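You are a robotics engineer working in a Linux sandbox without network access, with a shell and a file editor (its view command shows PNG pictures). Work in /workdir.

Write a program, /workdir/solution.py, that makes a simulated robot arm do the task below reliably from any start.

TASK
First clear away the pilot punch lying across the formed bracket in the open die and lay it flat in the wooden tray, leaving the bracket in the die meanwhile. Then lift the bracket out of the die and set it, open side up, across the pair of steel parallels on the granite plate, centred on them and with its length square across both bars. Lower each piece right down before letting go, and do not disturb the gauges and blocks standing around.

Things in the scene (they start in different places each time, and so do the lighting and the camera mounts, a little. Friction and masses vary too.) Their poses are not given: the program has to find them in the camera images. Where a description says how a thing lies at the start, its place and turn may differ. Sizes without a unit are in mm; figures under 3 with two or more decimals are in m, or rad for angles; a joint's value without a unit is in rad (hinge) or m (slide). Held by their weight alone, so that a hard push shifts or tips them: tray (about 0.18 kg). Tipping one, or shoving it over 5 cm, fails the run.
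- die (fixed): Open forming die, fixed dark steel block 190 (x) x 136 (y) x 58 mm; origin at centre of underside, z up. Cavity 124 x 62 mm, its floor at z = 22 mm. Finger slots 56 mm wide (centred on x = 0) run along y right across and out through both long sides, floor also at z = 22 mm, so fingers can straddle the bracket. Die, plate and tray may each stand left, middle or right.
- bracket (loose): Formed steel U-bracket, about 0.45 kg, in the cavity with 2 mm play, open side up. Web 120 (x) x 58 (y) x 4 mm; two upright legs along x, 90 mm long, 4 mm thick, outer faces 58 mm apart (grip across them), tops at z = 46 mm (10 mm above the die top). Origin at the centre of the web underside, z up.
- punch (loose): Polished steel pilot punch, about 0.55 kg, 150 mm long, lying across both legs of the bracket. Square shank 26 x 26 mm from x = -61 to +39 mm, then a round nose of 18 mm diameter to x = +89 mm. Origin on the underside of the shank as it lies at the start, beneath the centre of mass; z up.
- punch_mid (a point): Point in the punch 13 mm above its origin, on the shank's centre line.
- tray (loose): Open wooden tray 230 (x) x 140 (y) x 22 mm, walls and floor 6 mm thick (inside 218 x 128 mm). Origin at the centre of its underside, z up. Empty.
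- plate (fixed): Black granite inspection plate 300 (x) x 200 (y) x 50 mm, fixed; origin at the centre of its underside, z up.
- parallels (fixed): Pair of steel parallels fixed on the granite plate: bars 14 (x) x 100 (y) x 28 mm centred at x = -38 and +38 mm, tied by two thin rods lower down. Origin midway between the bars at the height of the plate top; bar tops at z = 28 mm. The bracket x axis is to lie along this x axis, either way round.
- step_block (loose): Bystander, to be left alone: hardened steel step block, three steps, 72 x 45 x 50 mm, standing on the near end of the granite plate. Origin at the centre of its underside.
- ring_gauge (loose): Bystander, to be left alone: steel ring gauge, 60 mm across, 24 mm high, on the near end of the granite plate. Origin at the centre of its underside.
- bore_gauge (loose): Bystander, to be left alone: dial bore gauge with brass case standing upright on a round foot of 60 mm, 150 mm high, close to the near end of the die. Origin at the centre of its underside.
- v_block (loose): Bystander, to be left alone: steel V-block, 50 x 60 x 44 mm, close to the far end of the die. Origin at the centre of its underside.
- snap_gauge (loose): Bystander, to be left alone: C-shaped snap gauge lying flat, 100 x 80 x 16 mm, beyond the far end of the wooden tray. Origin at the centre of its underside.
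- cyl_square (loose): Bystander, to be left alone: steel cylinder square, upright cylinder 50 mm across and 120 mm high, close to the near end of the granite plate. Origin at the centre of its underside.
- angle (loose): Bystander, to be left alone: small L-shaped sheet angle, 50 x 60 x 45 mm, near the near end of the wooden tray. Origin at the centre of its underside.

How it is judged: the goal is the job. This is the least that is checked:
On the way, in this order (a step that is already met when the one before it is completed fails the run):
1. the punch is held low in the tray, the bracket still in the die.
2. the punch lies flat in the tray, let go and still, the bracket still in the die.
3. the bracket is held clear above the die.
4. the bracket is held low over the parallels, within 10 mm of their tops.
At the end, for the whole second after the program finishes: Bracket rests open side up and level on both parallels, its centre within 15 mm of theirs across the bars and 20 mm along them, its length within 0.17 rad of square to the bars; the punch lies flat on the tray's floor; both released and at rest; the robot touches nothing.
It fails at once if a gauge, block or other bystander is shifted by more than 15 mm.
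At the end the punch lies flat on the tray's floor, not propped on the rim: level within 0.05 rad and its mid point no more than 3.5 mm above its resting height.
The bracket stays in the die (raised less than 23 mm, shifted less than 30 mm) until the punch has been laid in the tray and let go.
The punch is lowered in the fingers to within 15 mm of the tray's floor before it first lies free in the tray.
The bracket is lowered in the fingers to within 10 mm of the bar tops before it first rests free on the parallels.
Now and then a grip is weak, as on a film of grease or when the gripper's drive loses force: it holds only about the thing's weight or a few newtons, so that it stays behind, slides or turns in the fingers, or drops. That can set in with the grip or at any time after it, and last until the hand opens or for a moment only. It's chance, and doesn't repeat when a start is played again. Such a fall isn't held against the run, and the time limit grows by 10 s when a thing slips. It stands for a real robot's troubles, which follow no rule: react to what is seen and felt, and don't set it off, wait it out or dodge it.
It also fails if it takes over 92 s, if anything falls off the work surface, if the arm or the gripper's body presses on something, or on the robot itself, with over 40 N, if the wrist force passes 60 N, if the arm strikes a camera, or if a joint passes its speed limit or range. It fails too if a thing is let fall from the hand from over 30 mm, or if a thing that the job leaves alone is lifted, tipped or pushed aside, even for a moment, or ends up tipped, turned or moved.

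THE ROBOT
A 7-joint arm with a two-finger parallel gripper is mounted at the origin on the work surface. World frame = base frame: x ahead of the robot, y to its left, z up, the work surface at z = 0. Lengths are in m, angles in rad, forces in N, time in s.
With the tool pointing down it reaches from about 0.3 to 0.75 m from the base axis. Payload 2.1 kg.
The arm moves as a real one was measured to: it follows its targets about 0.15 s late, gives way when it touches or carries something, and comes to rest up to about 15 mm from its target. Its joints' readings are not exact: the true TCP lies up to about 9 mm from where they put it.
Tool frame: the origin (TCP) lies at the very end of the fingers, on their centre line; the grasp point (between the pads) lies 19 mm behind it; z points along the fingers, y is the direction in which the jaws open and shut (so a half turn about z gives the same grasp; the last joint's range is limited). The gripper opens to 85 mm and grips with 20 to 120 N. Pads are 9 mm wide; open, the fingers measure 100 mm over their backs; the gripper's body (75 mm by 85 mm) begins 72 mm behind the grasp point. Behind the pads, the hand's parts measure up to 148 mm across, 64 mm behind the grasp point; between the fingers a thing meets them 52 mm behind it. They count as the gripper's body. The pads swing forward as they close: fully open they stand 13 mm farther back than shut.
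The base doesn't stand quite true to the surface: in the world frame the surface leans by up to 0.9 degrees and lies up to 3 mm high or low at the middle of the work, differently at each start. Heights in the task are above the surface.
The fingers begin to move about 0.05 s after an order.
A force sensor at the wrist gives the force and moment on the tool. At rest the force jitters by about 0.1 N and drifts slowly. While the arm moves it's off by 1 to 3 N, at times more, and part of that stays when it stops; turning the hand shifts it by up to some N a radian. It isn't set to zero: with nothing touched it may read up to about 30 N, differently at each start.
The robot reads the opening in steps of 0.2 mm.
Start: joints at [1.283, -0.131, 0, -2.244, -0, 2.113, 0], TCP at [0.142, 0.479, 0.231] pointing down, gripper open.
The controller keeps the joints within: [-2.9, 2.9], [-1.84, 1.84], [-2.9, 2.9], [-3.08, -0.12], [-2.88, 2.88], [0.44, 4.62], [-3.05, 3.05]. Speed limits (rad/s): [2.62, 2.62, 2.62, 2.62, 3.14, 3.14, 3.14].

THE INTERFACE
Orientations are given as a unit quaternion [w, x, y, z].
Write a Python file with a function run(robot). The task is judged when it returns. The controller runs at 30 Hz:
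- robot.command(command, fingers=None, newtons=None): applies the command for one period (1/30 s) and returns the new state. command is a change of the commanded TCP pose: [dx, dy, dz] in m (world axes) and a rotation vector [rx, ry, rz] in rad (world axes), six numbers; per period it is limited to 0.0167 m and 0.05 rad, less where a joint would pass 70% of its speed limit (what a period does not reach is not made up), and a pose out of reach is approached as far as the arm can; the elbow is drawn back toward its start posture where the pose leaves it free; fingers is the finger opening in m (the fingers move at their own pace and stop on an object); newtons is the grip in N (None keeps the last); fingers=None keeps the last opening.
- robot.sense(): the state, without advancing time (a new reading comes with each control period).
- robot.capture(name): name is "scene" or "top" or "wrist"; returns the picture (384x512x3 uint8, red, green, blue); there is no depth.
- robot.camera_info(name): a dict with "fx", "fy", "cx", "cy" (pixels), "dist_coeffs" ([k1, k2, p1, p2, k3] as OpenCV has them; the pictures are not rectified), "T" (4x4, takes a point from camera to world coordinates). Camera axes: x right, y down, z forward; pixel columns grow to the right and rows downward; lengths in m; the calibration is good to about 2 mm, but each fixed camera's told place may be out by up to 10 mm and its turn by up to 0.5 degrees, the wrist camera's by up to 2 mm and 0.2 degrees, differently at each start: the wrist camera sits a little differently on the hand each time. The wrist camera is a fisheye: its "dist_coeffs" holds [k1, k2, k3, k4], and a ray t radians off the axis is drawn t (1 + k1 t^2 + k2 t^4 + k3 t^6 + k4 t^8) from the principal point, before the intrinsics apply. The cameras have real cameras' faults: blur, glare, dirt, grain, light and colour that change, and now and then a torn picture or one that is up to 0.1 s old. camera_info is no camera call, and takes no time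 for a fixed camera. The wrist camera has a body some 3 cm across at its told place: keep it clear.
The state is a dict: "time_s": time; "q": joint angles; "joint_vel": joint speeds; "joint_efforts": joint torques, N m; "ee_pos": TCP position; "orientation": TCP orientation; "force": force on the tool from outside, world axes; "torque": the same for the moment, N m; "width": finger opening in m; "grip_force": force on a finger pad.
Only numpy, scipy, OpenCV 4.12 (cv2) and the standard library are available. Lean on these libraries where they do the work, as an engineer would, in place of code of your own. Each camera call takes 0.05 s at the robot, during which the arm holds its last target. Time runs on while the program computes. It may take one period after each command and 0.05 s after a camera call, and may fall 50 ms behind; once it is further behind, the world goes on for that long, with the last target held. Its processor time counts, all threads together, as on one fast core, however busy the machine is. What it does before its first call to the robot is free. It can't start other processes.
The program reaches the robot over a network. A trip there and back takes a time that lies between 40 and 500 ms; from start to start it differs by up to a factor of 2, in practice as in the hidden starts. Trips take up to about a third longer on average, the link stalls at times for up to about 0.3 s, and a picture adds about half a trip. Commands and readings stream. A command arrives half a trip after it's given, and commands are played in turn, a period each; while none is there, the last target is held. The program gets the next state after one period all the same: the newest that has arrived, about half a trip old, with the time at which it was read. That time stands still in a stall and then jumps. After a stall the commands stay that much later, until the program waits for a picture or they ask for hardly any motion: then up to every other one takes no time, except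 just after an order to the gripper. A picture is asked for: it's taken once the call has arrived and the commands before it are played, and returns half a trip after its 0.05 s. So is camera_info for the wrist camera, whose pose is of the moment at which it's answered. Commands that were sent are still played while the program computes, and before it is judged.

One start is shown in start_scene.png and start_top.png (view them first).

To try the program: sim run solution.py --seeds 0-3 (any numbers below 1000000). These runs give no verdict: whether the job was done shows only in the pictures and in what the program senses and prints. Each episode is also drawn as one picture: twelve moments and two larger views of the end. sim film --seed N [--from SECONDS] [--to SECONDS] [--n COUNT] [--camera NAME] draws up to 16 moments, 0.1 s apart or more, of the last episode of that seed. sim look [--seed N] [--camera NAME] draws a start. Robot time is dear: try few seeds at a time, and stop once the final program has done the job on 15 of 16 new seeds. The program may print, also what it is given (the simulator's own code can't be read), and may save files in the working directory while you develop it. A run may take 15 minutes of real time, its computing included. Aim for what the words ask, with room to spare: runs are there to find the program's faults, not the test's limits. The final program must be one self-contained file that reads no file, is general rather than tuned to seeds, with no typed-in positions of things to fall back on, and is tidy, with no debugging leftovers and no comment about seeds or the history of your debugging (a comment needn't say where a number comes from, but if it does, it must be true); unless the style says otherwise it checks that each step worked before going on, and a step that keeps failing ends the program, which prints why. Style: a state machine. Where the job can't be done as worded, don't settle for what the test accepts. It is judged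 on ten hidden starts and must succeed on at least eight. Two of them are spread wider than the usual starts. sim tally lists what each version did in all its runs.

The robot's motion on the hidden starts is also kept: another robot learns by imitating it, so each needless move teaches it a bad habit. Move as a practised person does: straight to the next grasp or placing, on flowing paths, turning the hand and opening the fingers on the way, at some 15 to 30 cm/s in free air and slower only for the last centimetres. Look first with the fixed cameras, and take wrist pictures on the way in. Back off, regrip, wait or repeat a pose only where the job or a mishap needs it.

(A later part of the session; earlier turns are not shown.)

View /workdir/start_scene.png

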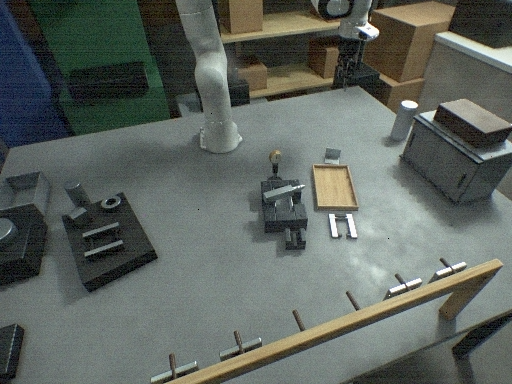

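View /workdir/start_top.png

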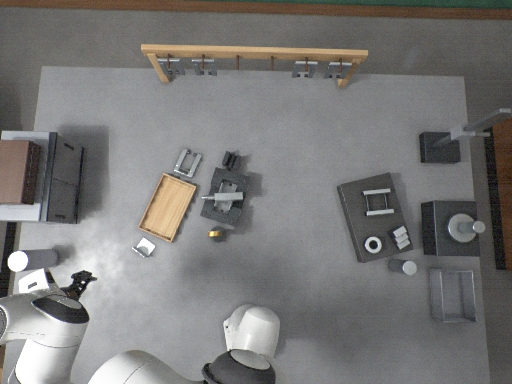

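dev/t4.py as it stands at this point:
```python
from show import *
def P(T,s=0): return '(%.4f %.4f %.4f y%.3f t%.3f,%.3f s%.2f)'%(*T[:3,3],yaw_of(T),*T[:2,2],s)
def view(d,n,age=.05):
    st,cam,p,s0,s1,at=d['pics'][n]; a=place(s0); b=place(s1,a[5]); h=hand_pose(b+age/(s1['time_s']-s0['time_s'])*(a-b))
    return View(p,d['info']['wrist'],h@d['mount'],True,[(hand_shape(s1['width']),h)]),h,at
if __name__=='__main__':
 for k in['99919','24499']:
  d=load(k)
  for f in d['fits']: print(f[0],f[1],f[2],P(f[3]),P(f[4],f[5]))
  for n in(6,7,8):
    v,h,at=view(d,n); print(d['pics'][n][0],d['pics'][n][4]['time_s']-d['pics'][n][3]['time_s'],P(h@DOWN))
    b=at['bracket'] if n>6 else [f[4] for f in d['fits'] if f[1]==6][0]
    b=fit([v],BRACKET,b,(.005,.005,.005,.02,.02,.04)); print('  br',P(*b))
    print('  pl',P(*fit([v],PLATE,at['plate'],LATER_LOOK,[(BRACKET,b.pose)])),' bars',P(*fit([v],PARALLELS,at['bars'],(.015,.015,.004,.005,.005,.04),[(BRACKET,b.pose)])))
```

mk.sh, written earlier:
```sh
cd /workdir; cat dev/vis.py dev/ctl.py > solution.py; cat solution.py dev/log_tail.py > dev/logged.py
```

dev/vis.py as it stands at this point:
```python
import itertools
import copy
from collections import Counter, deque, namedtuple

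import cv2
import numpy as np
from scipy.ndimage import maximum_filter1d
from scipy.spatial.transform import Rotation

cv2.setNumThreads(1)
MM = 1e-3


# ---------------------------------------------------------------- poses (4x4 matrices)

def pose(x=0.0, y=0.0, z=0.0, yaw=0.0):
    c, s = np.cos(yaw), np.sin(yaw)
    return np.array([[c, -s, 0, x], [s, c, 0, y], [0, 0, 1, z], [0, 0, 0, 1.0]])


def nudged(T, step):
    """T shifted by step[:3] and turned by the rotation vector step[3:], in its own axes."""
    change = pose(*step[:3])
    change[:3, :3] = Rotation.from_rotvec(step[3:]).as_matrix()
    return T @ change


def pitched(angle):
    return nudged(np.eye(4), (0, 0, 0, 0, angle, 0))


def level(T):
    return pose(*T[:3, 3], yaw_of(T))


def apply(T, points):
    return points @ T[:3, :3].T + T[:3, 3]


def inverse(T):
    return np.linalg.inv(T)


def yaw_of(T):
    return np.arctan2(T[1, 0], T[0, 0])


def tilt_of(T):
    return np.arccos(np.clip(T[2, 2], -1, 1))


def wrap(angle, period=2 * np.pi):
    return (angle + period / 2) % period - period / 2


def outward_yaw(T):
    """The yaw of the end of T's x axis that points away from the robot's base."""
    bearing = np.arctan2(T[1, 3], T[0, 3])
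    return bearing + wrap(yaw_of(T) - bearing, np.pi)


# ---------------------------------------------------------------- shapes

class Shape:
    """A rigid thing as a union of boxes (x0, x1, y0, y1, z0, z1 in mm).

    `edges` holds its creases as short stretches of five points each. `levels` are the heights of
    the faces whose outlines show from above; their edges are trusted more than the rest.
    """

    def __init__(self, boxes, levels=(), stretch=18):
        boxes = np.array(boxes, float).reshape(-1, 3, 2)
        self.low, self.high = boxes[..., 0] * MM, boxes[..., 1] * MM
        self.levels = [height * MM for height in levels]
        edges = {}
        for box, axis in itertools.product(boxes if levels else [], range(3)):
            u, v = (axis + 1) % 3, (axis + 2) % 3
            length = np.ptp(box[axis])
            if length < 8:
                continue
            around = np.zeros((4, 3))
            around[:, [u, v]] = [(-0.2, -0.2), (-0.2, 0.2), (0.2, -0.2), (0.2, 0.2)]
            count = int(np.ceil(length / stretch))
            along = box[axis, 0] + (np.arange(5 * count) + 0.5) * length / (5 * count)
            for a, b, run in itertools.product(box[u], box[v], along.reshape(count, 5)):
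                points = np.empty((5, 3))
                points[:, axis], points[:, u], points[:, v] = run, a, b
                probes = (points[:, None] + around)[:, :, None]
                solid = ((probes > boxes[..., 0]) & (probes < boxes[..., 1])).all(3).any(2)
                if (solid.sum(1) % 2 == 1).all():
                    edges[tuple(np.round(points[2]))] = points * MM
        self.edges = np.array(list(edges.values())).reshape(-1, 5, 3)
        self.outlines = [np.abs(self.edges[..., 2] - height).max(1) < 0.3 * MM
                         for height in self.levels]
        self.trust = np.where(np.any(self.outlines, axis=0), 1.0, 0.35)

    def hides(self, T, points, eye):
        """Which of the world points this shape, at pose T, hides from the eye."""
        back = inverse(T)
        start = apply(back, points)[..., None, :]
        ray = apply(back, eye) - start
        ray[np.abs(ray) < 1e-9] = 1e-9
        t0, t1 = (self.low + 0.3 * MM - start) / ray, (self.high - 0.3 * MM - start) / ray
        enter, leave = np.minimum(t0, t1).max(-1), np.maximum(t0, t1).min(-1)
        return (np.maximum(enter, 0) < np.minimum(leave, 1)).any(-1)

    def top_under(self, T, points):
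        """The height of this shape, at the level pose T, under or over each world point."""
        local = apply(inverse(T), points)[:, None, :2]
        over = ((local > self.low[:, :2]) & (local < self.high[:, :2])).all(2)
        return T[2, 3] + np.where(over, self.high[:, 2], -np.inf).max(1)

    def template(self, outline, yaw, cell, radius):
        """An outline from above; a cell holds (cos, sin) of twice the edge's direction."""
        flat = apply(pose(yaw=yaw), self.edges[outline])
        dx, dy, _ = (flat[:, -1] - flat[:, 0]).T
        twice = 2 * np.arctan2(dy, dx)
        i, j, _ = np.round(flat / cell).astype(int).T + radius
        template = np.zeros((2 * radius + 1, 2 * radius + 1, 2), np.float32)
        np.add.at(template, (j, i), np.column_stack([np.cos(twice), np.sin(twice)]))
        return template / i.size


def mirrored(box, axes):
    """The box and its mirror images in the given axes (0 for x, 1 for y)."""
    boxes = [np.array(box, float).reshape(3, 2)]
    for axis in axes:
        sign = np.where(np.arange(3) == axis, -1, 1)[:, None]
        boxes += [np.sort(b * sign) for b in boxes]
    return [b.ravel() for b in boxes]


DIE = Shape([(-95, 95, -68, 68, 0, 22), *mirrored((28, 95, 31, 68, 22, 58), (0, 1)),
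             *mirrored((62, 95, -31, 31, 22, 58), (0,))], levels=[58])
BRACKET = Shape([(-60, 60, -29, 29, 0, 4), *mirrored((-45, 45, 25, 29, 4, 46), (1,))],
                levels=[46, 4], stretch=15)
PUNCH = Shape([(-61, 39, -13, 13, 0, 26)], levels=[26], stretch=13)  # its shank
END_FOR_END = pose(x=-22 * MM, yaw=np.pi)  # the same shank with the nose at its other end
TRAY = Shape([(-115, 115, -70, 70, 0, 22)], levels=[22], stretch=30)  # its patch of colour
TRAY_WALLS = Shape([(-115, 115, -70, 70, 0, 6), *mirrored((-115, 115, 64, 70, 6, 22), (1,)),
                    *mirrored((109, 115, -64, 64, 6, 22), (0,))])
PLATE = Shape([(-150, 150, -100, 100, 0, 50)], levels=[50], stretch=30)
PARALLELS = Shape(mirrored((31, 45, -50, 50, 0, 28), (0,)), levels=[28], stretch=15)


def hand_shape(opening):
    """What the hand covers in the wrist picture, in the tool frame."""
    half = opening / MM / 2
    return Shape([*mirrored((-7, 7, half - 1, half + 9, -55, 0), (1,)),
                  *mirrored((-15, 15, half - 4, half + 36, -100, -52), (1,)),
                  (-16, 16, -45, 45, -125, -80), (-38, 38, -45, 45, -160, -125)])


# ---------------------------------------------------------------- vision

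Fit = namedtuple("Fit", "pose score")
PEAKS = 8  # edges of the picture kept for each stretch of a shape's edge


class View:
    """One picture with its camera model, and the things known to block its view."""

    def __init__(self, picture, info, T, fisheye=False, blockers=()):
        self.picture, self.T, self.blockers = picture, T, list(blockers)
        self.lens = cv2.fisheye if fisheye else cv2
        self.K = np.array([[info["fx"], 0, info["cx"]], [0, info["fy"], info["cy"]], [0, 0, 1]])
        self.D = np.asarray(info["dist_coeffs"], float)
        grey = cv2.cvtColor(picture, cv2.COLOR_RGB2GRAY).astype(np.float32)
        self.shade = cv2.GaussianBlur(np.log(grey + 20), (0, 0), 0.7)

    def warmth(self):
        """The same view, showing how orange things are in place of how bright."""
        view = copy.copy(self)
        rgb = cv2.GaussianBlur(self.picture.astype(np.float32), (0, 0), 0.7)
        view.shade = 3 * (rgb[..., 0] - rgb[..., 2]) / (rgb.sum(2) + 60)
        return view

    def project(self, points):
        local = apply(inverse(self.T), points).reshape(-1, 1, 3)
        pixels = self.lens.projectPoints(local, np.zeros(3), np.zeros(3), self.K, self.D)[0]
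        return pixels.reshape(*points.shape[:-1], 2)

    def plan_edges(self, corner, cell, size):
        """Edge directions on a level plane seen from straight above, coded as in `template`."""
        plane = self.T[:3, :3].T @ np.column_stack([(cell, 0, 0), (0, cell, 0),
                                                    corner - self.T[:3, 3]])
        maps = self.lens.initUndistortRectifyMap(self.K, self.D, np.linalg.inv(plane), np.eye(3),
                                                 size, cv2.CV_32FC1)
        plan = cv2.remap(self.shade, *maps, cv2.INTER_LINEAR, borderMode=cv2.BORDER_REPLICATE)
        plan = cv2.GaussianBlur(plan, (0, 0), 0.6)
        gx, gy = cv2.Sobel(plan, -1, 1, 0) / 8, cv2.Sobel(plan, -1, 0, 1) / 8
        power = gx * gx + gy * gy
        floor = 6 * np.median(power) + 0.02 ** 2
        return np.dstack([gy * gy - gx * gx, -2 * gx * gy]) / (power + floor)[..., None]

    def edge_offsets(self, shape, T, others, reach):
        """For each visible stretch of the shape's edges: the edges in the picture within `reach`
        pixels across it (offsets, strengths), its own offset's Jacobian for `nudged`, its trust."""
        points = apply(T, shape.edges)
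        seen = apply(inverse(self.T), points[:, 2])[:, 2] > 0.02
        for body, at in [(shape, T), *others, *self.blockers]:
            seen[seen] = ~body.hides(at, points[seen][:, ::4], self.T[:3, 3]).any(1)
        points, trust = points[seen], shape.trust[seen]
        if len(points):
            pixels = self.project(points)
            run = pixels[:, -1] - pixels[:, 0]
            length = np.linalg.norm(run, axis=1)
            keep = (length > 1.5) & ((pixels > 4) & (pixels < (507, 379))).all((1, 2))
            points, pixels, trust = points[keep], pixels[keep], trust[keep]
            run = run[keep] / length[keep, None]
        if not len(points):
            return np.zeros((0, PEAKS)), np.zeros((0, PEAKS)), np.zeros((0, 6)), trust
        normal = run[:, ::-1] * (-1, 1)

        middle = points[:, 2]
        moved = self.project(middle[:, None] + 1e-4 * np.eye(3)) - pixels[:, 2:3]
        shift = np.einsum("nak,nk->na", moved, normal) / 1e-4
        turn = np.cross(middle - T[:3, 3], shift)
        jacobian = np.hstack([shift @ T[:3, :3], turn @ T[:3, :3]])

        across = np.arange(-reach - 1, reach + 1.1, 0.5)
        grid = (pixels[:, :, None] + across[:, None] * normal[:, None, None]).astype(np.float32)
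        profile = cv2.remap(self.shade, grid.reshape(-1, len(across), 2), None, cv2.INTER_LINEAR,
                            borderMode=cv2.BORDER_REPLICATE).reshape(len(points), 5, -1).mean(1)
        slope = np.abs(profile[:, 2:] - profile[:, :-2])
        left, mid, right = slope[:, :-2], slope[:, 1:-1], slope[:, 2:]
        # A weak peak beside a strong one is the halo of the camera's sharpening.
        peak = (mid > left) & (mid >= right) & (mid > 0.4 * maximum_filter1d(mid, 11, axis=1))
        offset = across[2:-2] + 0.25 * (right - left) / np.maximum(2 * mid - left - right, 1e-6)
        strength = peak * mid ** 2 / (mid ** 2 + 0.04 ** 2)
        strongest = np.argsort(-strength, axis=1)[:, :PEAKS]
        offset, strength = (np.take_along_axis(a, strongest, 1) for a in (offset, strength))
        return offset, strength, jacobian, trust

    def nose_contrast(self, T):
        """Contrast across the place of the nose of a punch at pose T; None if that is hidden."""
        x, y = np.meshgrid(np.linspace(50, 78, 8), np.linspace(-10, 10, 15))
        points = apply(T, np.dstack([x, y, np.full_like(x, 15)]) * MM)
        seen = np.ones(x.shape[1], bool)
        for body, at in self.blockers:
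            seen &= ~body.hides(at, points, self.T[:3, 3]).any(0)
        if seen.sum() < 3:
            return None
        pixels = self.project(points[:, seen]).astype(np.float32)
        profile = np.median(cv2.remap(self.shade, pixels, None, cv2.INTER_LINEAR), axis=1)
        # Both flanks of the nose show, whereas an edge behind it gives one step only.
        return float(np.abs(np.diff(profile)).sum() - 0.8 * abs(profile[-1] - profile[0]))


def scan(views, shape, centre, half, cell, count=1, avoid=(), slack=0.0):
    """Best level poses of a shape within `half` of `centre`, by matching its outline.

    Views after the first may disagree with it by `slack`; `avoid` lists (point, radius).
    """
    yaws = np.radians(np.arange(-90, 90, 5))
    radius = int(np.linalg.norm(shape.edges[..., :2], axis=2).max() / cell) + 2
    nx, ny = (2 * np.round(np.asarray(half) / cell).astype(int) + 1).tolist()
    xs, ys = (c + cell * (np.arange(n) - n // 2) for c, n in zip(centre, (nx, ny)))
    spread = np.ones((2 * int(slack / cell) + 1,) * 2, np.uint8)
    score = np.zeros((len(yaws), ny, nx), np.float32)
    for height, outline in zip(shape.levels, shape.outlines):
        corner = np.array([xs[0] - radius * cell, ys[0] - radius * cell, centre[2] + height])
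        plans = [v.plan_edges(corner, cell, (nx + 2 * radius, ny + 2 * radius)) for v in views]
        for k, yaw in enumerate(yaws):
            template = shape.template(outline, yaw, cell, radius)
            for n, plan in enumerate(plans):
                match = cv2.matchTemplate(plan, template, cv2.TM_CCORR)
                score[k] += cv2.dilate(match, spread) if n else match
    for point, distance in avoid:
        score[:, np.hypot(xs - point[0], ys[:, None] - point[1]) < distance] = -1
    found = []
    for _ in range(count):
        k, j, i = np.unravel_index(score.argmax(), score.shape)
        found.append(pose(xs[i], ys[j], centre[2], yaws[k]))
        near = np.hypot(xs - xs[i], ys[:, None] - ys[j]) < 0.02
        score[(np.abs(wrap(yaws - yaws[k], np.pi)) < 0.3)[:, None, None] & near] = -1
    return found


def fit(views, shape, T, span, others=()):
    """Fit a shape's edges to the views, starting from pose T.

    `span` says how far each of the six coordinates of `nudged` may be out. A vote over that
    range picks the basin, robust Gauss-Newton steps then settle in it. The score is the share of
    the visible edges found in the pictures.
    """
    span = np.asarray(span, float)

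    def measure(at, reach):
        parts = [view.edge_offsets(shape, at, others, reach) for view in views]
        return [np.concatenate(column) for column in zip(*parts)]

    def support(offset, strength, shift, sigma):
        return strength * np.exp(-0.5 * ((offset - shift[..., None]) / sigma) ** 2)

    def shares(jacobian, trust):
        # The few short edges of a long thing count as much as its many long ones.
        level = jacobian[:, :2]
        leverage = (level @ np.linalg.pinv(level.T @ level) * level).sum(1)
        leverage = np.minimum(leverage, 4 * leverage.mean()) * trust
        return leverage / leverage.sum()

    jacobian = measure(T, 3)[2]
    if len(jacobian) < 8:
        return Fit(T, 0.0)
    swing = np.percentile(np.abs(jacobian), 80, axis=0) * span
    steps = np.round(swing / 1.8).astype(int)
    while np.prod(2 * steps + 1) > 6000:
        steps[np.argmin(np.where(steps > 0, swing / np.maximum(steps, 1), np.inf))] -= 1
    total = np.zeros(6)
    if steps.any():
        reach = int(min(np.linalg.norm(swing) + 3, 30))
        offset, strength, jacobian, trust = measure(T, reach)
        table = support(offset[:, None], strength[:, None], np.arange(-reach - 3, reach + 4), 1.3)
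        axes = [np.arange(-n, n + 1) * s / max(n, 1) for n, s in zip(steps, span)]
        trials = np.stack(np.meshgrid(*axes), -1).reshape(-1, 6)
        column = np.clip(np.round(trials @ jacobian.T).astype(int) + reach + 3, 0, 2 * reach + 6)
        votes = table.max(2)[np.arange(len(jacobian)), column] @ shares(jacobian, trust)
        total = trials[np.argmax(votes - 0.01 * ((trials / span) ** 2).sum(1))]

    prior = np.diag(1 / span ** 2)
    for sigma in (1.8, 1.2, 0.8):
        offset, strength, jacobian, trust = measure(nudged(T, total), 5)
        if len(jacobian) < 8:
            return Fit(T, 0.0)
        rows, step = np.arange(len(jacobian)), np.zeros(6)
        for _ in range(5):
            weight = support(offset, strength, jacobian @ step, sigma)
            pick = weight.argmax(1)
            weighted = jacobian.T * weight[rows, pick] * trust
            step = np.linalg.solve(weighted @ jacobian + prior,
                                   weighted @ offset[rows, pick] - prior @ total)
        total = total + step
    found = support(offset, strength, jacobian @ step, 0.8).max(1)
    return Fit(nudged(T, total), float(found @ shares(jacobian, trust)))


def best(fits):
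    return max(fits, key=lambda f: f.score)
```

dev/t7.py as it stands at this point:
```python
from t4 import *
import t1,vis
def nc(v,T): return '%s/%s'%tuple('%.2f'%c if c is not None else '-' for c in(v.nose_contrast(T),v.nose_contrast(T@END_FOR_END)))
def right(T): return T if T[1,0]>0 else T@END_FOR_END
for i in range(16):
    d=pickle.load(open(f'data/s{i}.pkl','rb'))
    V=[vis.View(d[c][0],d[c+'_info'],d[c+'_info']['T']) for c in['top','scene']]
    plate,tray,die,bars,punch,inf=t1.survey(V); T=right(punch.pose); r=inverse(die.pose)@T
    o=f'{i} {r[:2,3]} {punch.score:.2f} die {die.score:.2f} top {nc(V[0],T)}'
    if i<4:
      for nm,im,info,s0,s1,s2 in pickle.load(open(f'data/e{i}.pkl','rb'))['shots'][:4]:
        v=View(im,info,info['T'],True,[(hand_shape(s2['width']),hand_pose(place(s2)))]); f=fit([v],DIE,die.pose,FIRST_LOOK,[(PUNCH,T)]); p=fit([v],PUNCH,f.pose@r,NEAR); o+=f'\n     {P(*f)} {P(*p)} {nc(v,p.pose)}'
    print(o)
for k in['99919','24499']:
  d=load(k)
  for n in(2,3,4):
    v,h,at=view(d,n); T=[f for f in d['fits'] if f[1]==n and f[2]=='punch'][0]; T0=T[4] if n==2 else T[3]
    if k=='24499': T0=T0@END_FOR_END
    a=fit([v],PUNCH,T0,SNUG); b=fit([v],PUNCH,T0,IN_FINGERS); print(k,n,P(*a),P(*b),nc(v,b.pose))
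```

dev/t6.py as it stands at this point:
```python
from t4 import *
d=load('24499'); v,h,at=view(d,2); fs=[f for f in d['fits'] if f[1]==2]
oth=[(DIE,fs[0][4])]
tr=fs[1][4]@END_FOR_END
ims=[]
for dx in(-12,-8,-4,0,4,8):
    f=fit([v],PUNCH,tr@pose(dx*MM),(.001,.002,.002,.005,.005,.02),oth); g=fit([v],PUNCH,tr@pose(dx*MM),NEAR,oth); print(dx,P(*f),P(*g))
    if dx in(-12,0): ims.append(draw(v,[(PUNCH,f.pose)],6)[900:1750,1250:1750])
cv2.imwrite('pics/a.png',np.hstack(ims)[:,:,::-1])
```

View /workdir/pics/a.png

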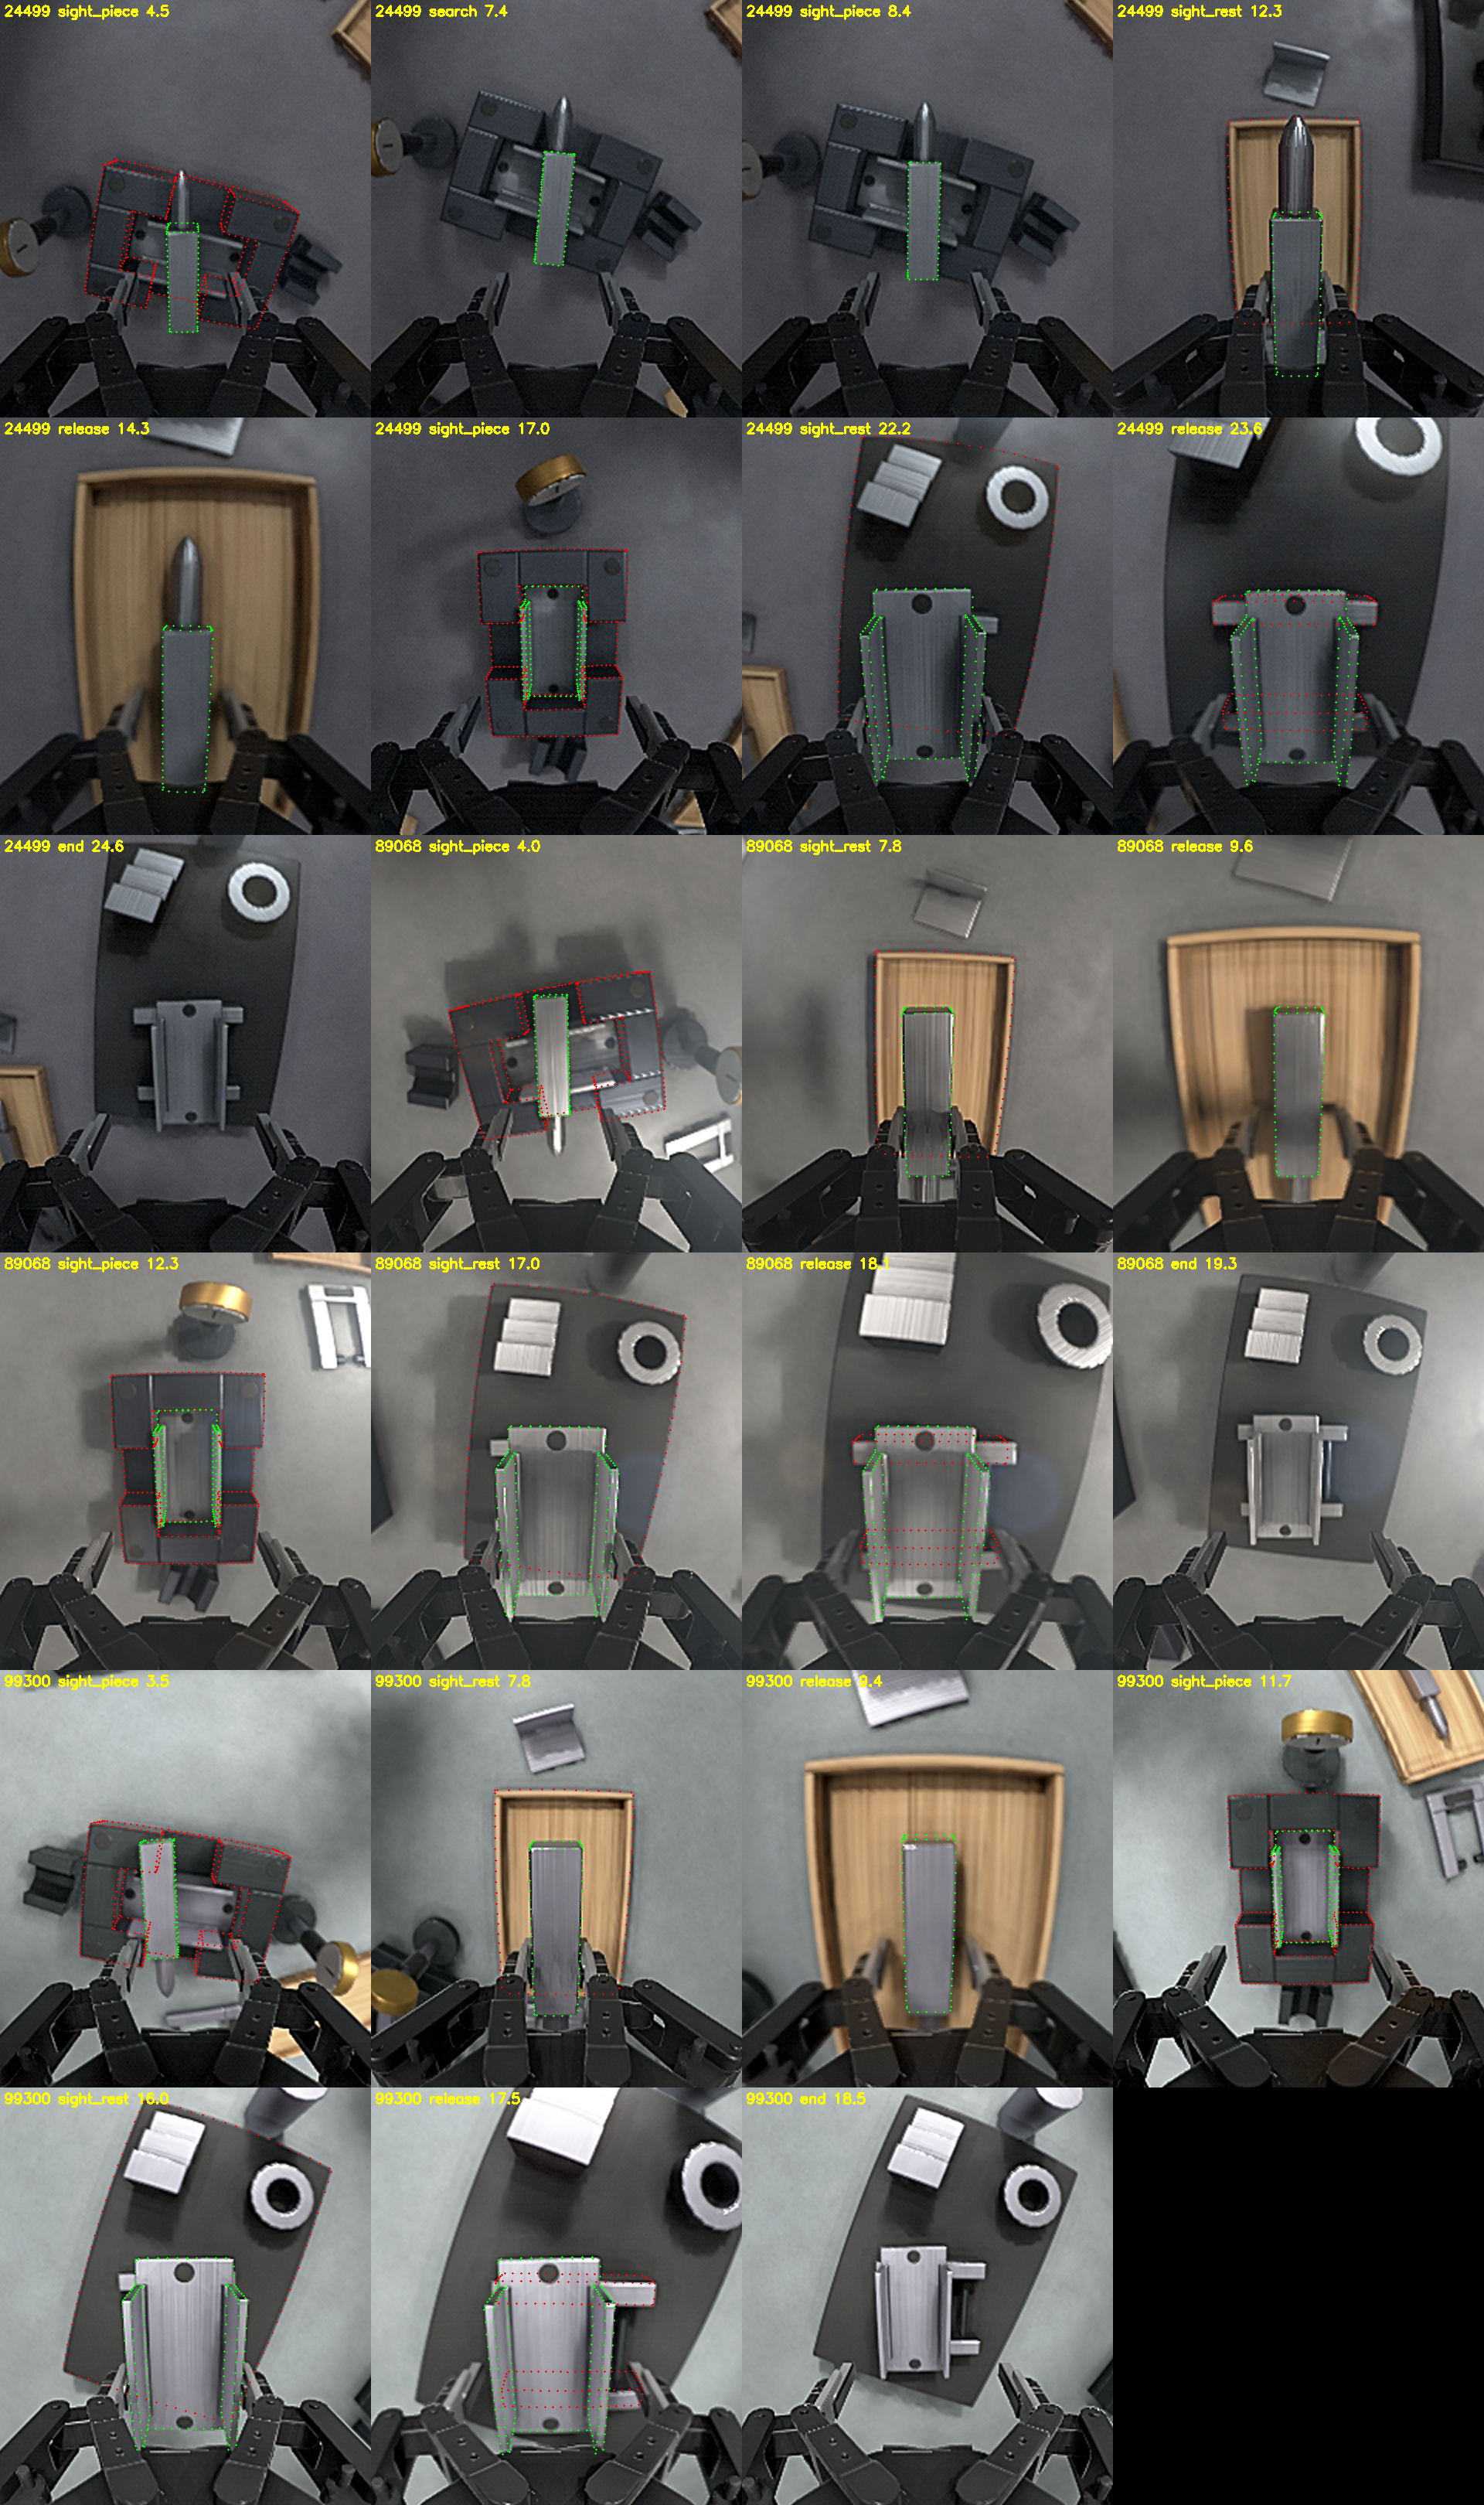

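```bash
cd /workdir; python3 - <<'E'
s=open('dev/vis.py').read()
s=s.replace("levels=(), stretch=18):","levels=(), stretch=18, plain=False):")
s=s.replace("their edges are trusted more than the rest.","their edges are trusted more than the rest.\n    A `plain` shape is one box of even tone, of which only the silhouette shows.")
s=s.replace("        edges = {}\n","        self.plain = plain\n        edges = {}\n")
s=s.replace('''    def top_under''','''    def silhouette(self, T, eye):
        """The edges of a plain shape at which just one of the two faces is turned to the eye."""
        eye, middle = apply(inverse(T), eye), self.edges[:, 2]
        facing = (np.isclose(middle, self.low) & (eye < self.low)
                  | np.isclose(middle, self.high) & (eye > self.high))
        return facing.sum(1) == 1

    def top_under''')
s=s.replace("""        points, trust = points[seen], shape.trust[seen]
""","""        if shape.plain:
            seen &= shape.silhouette(T, self.T[:3, 3])
        points, trust = points[seen], shape.trust[seen]
""")
s=s.replace("np.where(np.any(self.outlines, axis=0), 1.0, 0.35)","np.where(np.any(self.outlines, axis=0) | plain, 1.0, 0.35)")
s=s.replace("levels=[22], stretch=30)  # its patch of colour","levels=[22], stretch=30, plain=True)").replace("levels=[50], stretch=30)","levels=[50], stretch=30, plain=True)")
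open('dev/vis.py','w').write(s)
E
sh dev/mk.sh; cat > dev/t9.py <<'E'
from t4 import *
ims=[]
for i in range(16):
    d=pickle.load(open(f'data/s{i}.pkl','rb')); rel=[]
    for k in range(2):
      top,scene=[View(d[c][k],d[c+'_info'],d[c+'_info']['T']) for c in['top','scene']]
      g=scan([top],PLATE,WORK_CENTRE,WORK_HALF,.006)[0]; pl=fit([top],PLATE,g,(.02,.02,.002,.005,.005,.07))
      b=fit([top],PARALLELS,scan([top],PARALLELS,pl.pose[:3,3]+(0,0,.05),(.11,.11),.004)[0],NEAR)
      p2=fit([scene],PLATE,pl.pose,(.03,.03,.002,.005,.005,.04)); b2=fit([scene],PARALLELS,p2.pose@inverse(pl.pose)@b.pose,(.015,.015,.002,.005,.005,.04))
      rel+=['%s %.2f %.2f'%(((inverse(p.pose)@q.pose)[:2,3]*1e3).round(1),p.score,q.score) for p,q in[(pl,b),(p2,b2)]]
    print(i,*rel,sep=' | ')
    im=draw(top,[(PLATE,pl.pose),(PARALLELS,b.pose)],4); u=(top.project(pl.pose[:3,3][None])[0]*4).astype(int); ims.append(im[u[1]-220:u[1]+200,u[0]-190:u[0]+190])
cv2.imwrite('pics/a.png',np.vstack([np.hstack(ims[r*4:r*4+4]) for r in range(4)])[:,:,::-1])
for k in ['24499','89068','63888','99300']:
  d=load(k)
  for f in d['fits']:
    if f[2] in('die','plate'): print(k,f[0],f[2],P(f[4],f[5]))
  v,h,at=view(d,len(d['pics'])-1); b=fit([v],BRACKET,at['bracket'],LET_GO); pl=fit([v],PLATE,at['plate'],LATER_LOOK); r=fit([v],PARALLELS,at['bars'],(.02,.02,.004,.005,.005,.04),[(BRACKET,b.pose)])
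  print('   end plate',P(*pl),'bars in plate',((inverse(pl.pose)@r.pose)[:3,3]*1e3).round(1),'used',((inverse(at['plate'])@at['bars'])[:3,3]*1e3).round(1))
E
python3 dev/t9.py
```

View /workdir/pics/a.png

```text
0 | [57.   9.3] 0.88 0.85 | [57.5 10.4] 0.89 0.79 | [57.   9.3] 0.88 0.85 | [57.6 10.6] 0.89 0.85
1 | [64.2  2.4] 0.79 0.83 | [66.6  2. ] 0.79 0.80 | [64.2  2.4] 0.79 0.84 | [66.7  2. ] 0.80 0.80
2 | [ 43.2 -17.3] 0.89 0.86 | [ 46.6 -18.4] 0.61 0.80 | [ 42.9 -17.5] 0.90 0.86 | [ 46.6 -18.7] 0.61 0.80
3 | [57.7 -5.7] 0.79 0.88 | [64.  -5.7] 0.71 0.74 | [57.8 -5.7] 0.79 0.88 | [64.  -5.4] 0.70 0.73
4 | [45.  -1.6] 0.66 0.88 | [46.7  1. ] 0.79 0.89 | [45.  -1.8] 0.66 0.88 | [46.8  1.1] 0.79 0.89
5 | [35.5 10.9] 0.71 0.89 | [43.1 11.8] 0.78 0.93 | [35.9 10.9] 0.70 0.89 | [41.3 11.8] 0.72 0.94
6 | [54.3 -9.4] 0.73 0.88 | [ 56.1 -10.2] 0.80 0.87 | [54.4 -9.8] 0.74 0.89 | [ 55.9 -10.1] 0.78 0.86
7 | [53.1 -0.4] 0.77 0.86 | [54.9 -0.7] 0.84 0.80 | [53.1 -0.4] 0.77 0.86 | [55.1 -0.6] 0.83 0.80
8 | [51.5  3.9] 0.75 0.91 | [55.9  6.8] 0.72 0.86 | [51.5  3.8] 0.74 0.91 | [55.9  6.8] 0.72 0.86
9 | [50.   5.4] 0.84 0.90 | [51.7  6.9] 0.88 0.84 | [50.   5.5] 0.85 0.89 | [51.6  6.9] 0.88 0.84
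10 | [ 57.  -20.1] 0.82 0.90 | [ 58.3 -18.9] 0.82 0.87 | [ 57.  -20.1] 0.86 0.90 | [ 58.2 -19. ] 0.83 0.88
11 | [42.2 -1. ] 0.76 0.87 | [47.5 -0.5] 0.79 0.80 | [42.3 -1. ] 0.76 0.87 | [47.5 -0.2] 0.79 0.81
12 | [45.8 14.1] 0.58 0.84 | [47.2 14.6] 0.71 0.84 | [45.6 14.4] 0.60 0.83 | [47.2 14.5] 0.71 0.84
13 | [ 44.  -13.5] 0.79 0.88 | [ 46.  -16.3] 0.85 0.88 | [ 44.2 -14. ] 0.78 0.88 | [ 46.  -16.3] 0.85 0.88
14 | [63.7 14.4] 0.79 0.88 | [65.  11.1] 0.82 0.81 | [63.7 14.4] 0.79 0.88 | [64.8 11.1] 0.81 0.75
15 | [ 60.2 -14.3] 0.83 0.91 | [ 63.5 -15.7] 0.82 0.78 | [ 60.2 -14.3] 0.84 0.91 | [ 63.5 -15.8] 0.83 0.78
24499 survey plate (0.3878 0.3773 -0.0007 y-0.057 t0.000,0.001 s0.77)
24499 survey die (0.5273 -0.2500 0.0001 y0.445 t0.000,-0.000 s0.61)
24499 sight_piece die (0.5395 -0.2766 0.0006 y0.450 t-0.006,0.009 s0.71)
24499 sight_piece die (0.5425 -0.2768 0.0007 y0.447 t0.000,0.007 s0.79)
24499 sight_rest plate (0.4076 0.3635 -0.0036 y-0.060 t-0.003,-0.001 s0.81)
   end plate (0.4074 0.3637 -0.0033 y-0.058 t-0.001,-0.000 s0.82) bars in plate [64.2  0.8 51.7] used [64.   1.2 50.3]
89068 survey plate (0.3948 -0.4167 -0.0006 y-0.263 t-0.001,-0.001 s0.75)
89068 survey die (0.6221 -0.0343 0.0003 y-0.408 t-0.000,0.000 s0.64)
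89068 sight_piece die (0.6206 -0.0402 0.0018 y-0.409 t-0.001,-0.011 s0.62)
89068 sight_piece die (0.6198 -0.0410 0.0012 y-0.412 t-0.004,0.002 s0.77)
89068 sight_rest plate (0.3915 -0.4315 -0.0149 y-0.271 t-0.003,0.001 s0.89)
   end plate (0.3900 -0.4313 -0.0100 y-0.274 t-0.003,0.004 s0.89) bars in plate [ 42.9 -15.9  49.6] used [ 43.6 -17.4  50.1]
63888 survey plate (0.3946 0.4402 -0.0006 y-0.198 t0.000,0.001 s0.75)
63888 survey die (0.4635 -0.4354 0.0002 y0.087 t-0.000,0.000 s0.65)
63888 sight_piece die (0.4638 -0.4401 -0.0020 y0.084 t-0.006,0.006 s0.76)
63888 sight_piece die (0.4638 -0.4391 -0.0017 y0.084 t-0.005,0.004 s0.75)
63888 sight_rest plate (0.4048 0.4474 -0.0069 y-0.215 t-0.007,0.003 s0.78)
   end plate (0.4066 0.4474 -0.0042 y-0.210 t-0.011,0.000 s0.79) bars in plate [56.4 -7.5 50.8] used [57.3 -7.1 50.4]
99300 survey plate (0.4612 -0.2375 -0.0006 y-0.209 t0.000,0.000 s0.61)
99300 survey die (0.5531 0.1138 -0.0002 y-0.431 t0.000,0.000 s0.63)
99300 sight_piece die (0.5708 0.1090 -0.0002 y-0.419 t-0.008,0.005 s0.65)
99300 sight_piece die (0.5695 0.1096 0.0000 y-0.420 t-0.006,0.004 s0.74)
99300 sight_rest plate (0.4726 -0.2594 -0.0029 y-0.196 t-0.004,0.006 s0.94)
   end plate (0.4716 -0.2597 -0.0018 y-0.198 t-0.003,0.007 s0.94) bars in plate [45.7  2.5 50.7] used [44.6 -7.9 50.2]
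```

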